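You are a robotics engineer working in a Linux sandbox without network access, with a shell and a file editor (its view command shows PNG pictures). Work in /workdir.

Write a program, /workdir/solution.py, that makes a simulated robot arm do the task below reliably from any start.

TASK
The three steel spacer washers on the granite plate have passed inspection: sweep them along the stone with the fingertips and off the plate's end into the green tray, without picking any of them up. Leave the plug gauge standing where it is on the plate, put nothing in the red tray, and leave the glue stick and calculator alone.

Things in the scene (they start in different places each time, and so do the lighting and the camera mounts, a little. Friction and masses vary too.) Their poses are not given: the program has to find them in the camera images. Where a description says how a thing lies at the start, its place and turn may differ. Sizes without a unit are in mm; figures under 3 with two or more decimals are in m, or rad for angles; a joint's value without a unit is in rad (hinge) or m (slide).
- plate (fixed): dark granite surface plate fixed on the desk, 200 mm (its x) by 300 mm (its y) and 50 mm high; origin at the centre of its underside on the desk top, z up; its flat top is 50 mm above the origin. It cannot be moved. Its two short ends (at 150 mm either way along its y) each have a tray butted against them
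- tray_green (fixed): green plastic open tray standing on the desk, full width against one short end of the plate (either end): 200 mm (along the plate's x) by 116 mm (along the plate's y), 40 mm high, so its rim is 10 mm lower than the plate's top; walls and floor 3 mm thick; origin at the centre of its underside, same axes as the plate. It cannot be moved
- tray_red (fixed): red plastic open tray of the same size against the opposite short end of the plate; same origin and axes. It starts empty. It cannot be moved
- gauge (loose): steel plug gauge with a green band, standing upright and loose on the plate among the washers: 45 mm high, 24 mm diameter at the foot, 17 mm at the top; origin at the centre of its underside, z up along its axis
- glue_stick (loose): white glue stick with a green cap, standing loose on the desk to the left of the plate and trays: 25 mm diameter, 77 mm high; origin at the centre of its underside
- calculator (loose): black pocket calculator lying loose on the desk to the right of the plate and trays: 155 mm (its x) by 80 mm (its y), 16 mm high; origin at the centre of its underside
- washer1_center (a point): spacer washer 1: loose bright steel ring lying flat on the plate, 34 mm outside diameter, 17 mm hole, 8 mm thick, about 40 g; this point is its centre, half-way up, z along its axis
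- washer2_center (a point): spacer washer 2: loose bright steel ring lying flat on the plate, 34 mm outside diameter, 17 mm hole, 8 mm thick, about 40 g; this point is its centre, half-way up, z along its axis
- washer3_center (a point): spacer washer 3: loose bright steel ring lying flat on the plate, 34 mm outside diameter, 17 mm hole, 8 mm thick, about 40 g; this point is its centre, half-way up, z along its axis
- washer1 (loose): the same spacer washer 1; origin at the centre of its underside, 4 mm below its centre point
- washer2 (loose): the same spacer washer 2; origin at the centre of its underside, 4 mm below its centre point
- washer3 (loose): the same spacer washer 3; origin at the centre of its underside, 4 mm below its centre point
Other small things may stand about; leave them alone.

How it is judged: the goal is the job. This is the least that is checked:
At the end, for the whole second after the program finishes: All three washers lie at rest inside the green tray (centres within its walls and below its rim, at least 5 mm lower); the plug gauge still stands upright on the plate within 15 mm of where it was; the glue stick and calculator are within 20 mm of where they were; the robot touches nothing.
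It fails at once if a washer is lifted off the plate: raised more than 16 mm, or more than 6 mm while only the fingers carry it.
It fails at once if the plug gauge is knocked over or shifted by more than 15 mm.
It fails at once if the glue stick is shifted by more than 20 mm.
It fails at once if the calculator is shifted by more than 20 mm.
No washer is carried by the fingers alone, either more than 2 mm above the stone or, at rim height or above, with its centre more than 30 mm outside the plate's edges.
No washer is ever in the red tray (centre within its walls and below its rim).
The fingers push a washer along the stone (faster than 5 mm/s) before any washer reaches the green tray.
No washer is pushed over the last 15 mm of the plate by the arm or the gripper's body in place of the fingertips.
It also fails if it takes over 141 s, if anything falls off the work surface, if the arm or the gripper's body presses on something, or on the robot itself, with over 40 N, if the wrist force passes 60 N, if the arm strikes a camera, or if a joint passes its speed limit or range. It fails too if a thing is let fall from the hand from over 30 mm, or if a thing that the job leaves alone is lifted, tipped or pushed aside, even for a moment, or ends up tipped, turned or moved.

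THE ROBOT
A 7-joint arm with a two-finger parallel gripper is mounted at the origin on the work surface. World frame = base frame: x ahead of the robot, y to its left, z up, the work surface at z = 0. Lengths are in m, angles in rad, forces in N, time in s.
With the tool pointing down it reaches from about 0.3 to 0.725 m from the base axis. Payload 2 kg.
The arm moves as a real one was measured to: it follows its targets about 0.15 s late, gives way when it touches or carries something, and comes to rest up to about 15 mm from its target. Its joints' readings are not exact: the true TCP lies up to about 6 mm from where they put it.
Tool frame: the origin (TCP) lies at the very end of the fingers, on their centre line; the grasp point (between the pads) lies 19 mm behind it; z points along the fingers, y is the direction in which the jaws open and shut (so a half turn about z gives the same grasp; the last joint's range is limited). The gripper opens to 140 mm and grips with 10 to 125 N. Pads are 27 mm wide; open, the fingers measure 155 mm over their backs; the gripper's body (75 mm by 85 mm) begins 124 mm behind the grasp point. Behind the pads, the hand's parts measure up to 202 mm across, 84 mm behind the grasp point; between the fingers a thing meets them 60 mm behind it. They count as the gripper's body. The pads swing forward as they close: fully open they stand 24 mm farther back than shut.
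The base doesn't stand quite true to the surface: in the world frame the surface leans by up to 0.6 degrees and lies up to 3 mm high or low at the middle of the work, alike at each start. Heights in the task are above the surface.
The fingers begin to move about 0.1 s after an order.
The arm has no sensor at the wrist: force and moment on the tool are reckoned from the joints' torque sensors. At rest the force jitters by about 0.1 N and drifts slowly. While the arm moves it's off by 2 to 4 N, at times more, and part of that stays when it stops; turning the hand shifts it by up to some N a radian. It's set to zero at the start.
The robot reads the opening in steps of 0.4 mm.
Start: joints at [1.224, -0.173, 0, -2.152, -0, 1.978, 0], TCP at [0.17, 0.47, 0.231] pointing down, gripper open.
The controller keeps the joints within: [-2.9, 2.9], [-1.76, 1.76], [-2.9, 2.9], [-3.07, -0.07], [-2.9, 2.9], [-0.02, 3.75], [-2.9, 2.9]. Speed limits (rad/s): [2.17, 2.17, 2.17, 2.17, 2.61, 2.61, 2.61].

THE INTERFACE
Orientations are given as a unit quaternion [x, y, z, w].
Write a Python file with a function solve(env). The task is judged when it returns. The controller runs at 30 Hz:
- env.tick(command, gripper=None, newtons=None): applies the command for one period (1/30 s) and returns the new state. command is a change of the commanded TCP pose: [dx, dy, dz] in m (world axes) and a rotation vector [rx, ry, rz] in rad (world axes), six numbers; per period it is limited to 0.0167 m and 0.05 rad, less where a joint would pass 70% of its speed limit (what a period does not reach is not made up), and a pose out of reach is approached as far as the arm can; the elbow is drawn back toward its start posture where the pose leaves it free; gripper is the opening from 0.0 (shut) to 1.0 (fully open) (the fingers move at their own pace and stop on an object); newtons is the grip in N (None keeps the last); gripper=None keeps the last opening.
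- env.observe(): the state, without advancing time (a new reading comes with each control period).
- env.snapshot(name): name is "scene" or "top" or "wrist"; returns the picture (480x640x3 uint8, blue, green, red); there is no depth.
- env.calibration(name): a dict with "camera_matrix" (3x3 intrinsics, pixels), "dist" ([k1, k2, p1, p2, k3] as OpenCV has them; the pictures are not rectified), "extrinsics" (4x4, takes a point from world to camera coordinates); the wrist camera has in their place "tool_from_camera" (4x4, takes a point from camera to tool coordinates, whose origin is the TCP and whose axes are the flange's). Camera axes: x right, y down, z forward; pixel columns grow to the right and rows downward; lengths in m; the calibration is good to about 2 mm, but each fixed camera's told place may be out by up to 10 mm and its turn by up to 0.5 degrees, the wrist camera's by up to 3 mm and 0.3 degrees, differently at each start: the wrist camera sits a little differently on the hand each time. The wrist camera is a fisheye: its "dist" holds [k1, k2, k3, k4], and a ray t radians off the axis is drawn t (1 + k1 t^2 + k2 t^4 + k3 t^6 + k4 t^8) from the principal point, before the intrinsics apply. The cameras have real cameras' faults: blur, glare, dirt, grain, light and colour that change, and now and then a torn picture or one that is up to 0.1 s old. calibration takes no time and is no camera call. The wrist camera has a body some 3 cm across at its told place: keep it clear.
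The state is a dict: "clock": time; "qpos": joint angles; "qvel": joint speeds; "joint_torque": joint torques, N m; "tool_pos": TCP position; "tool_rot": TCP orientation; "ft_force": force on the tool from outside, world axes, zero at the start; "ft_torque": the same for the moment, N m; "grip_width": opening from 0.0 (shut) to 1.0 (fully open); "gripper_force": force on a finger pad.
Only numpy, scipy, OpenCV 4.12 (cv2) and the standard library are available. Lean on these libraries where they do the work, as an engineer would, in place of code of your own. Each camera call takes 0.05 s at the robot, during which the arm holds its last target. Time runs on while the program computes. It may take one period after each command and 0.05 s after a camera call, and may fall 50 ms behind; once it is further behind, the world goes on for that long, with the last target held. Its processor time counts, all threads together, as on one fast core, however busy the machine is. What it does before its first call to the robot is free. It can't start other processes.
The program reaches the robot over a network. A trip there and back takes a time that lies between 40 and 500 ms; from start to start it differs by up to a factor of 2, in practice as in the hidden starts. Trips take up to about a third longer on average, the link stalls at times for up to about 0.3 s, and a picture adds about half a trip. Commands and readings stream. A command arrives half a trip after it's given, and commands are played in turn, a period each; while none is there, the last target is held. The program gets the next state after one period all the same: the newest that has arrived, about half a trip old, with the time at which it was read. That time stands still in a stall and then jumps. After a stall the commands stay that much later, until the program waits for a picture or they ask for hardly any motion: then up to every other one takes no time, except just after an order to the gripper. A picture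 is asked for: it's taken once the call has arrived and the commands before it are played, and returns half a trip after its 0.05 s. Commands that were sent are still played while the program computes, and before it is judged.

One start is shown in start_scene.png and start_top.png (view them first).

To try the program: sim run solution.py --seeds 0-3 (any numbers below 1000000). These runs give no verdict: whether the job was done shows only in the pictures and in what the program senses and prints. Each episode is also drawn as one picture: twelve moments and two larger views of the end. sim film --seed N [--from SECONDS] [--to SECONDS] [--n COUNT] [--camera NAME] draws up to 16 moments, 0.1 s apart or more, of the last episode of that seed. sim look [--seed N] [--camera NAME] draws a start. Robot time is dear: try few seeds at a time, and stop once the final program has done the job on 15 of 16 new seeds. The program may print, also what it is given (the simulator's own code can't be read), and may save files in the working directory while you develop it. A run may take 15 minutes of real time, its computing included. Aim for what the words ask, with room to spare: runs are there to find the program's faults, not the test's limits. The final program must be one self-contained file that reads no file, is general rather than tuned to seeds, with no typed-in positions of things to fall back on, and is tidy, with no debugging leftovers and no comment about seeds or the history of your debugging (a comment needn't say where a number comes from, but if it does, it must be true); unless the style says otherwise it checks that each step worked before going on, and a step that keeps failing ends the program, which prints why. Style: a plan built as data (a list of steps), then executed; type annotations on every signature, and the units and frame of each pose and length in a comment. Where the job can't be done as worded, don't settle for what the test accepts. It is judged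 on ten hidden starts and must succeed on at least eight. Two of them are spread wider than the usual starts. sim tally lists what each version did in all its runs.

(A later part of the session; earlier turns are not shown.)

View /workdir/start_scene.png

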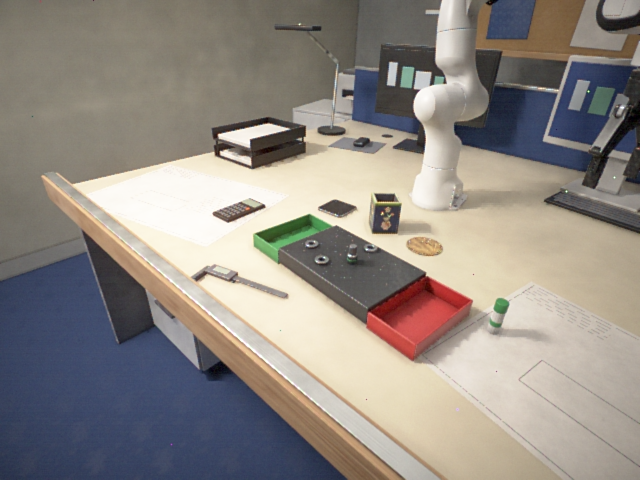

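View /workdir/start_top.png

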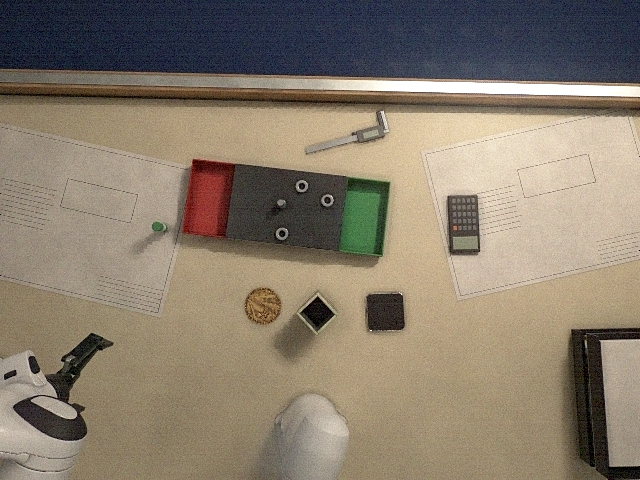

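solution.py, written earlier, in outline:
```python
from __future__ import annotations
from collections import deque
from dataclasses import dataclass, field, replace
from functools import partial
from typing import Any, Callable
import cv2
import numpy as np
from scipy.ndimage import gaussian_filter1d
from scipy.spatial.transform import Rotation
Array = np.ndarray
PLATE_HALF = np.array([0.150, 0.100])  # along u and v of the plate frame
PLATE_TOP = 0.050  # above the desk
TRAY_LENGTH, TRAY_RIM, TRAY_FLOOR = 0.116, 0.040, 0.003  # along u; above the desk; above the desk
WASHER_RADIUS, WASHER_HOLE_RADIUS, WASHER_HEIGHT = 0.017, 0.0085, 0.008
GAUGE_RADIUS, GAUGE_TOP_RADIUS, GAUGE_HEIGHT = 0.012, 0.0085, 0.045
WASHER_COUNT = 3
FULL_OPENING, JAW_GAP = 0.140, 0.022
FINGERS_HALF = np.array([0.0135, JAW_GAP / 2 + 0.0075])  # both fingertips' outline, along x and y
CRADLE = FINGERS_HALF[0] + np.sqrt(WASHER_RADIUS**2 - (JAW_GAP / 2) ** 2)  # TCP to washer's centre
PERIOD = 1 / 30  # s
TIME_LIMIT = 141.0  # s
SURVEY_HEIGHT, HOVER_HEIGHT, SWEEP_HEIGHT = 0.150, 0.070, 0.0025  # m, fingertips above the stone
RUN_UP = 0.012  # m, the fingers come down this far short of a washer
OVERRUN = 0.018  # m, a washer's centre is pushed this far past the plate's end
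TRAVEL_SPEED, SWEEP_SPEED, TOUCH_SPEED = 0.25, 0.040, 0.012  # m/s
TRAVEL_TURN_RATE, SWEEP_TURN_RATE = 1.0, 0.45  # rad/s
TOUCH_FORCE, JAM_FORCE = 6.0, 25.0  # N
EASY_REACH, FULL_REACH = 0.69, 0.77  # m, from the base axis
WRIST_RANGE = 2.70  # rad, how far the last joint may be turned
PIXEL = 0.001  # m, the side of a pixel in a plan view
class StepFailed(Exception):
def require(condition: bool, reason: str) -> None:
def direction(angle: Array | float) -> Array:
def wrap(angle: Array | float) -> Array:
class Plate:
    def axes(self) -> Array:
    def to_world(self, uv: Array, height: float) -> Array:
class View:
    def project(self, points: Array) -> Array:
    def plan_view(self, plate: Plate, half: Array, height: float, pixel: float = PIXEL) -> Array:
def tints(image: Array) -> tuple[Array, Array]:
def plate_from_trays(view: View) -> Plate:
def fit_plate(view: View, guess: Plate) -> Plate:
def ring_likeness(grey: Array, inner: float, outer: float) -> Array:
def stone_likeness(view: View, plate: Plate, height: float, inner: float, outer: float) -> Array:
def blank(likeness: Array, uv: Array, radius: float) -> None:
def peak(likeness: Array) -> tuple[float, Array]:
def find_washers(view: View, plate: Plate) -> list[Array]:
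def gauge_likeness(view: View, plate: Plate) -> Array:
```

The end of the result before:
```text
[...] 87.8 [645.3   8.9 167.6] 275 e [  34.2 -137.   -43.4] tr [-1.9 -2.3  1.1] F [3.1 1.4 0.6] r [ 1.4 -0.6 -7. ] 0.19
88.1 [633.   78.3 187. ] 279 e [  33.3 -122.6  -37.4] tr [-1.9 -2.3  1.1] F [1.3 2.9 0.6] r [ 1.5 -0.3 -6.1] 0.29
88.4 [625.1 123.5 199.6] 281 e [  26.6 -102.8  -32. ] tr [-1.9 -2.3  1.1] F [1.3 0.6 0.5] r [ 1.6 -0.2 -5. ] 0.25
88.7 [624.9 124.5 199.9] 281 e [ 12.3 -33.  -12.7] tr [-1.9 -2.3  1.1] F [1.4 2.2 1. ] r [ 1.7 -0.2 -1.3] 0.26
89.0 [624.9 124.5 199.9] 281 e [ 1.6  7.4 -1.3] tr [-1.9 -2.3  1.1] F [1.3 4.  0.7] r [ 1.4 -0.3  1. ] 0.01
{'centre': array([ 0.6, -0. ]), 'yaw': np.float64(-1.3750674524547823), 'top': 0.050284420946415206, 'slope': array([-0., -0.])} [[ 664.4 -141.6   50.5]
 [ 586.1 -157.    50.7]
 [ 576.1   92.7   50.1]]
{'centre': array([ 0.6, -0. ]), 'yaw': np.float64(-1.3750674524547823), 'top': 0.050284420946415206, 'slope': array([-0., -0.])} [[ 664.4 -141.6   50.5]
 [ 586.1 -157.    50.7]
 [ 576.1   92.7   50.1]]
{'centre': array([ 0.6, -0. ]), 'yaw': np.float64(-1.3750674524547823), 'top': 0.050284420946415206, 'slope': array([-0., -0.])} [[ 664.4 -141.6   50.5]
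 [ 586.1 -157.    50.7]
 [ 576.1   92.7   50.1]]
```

View /workdir/pics/film_2_1.png

```bash
cd /workdir; cat > dev/sh.py <<'E'
import sys,glob,pickle;sys.path.insert(0,'.')
from solution import *
f=sorted(glob.glob('dev/runs/*'))[int(sys.argv[1])]
log,shots,marks=pickle.load(open(f,'rb'))
I=[s[1][40:340,140:500] for s in shots if s[0]=='wrist']
while len(I)%4: I.append(I[0]*0)
cv2.imwrite('m.png',cv2.resize(np.vstack([np.hstack(I[i:i+4]) for i in range(0,len(I),4)]),None,fx=1.3,fy=1.3))
E
python3 dev/sh.py -1
```

View /workdir/m.png

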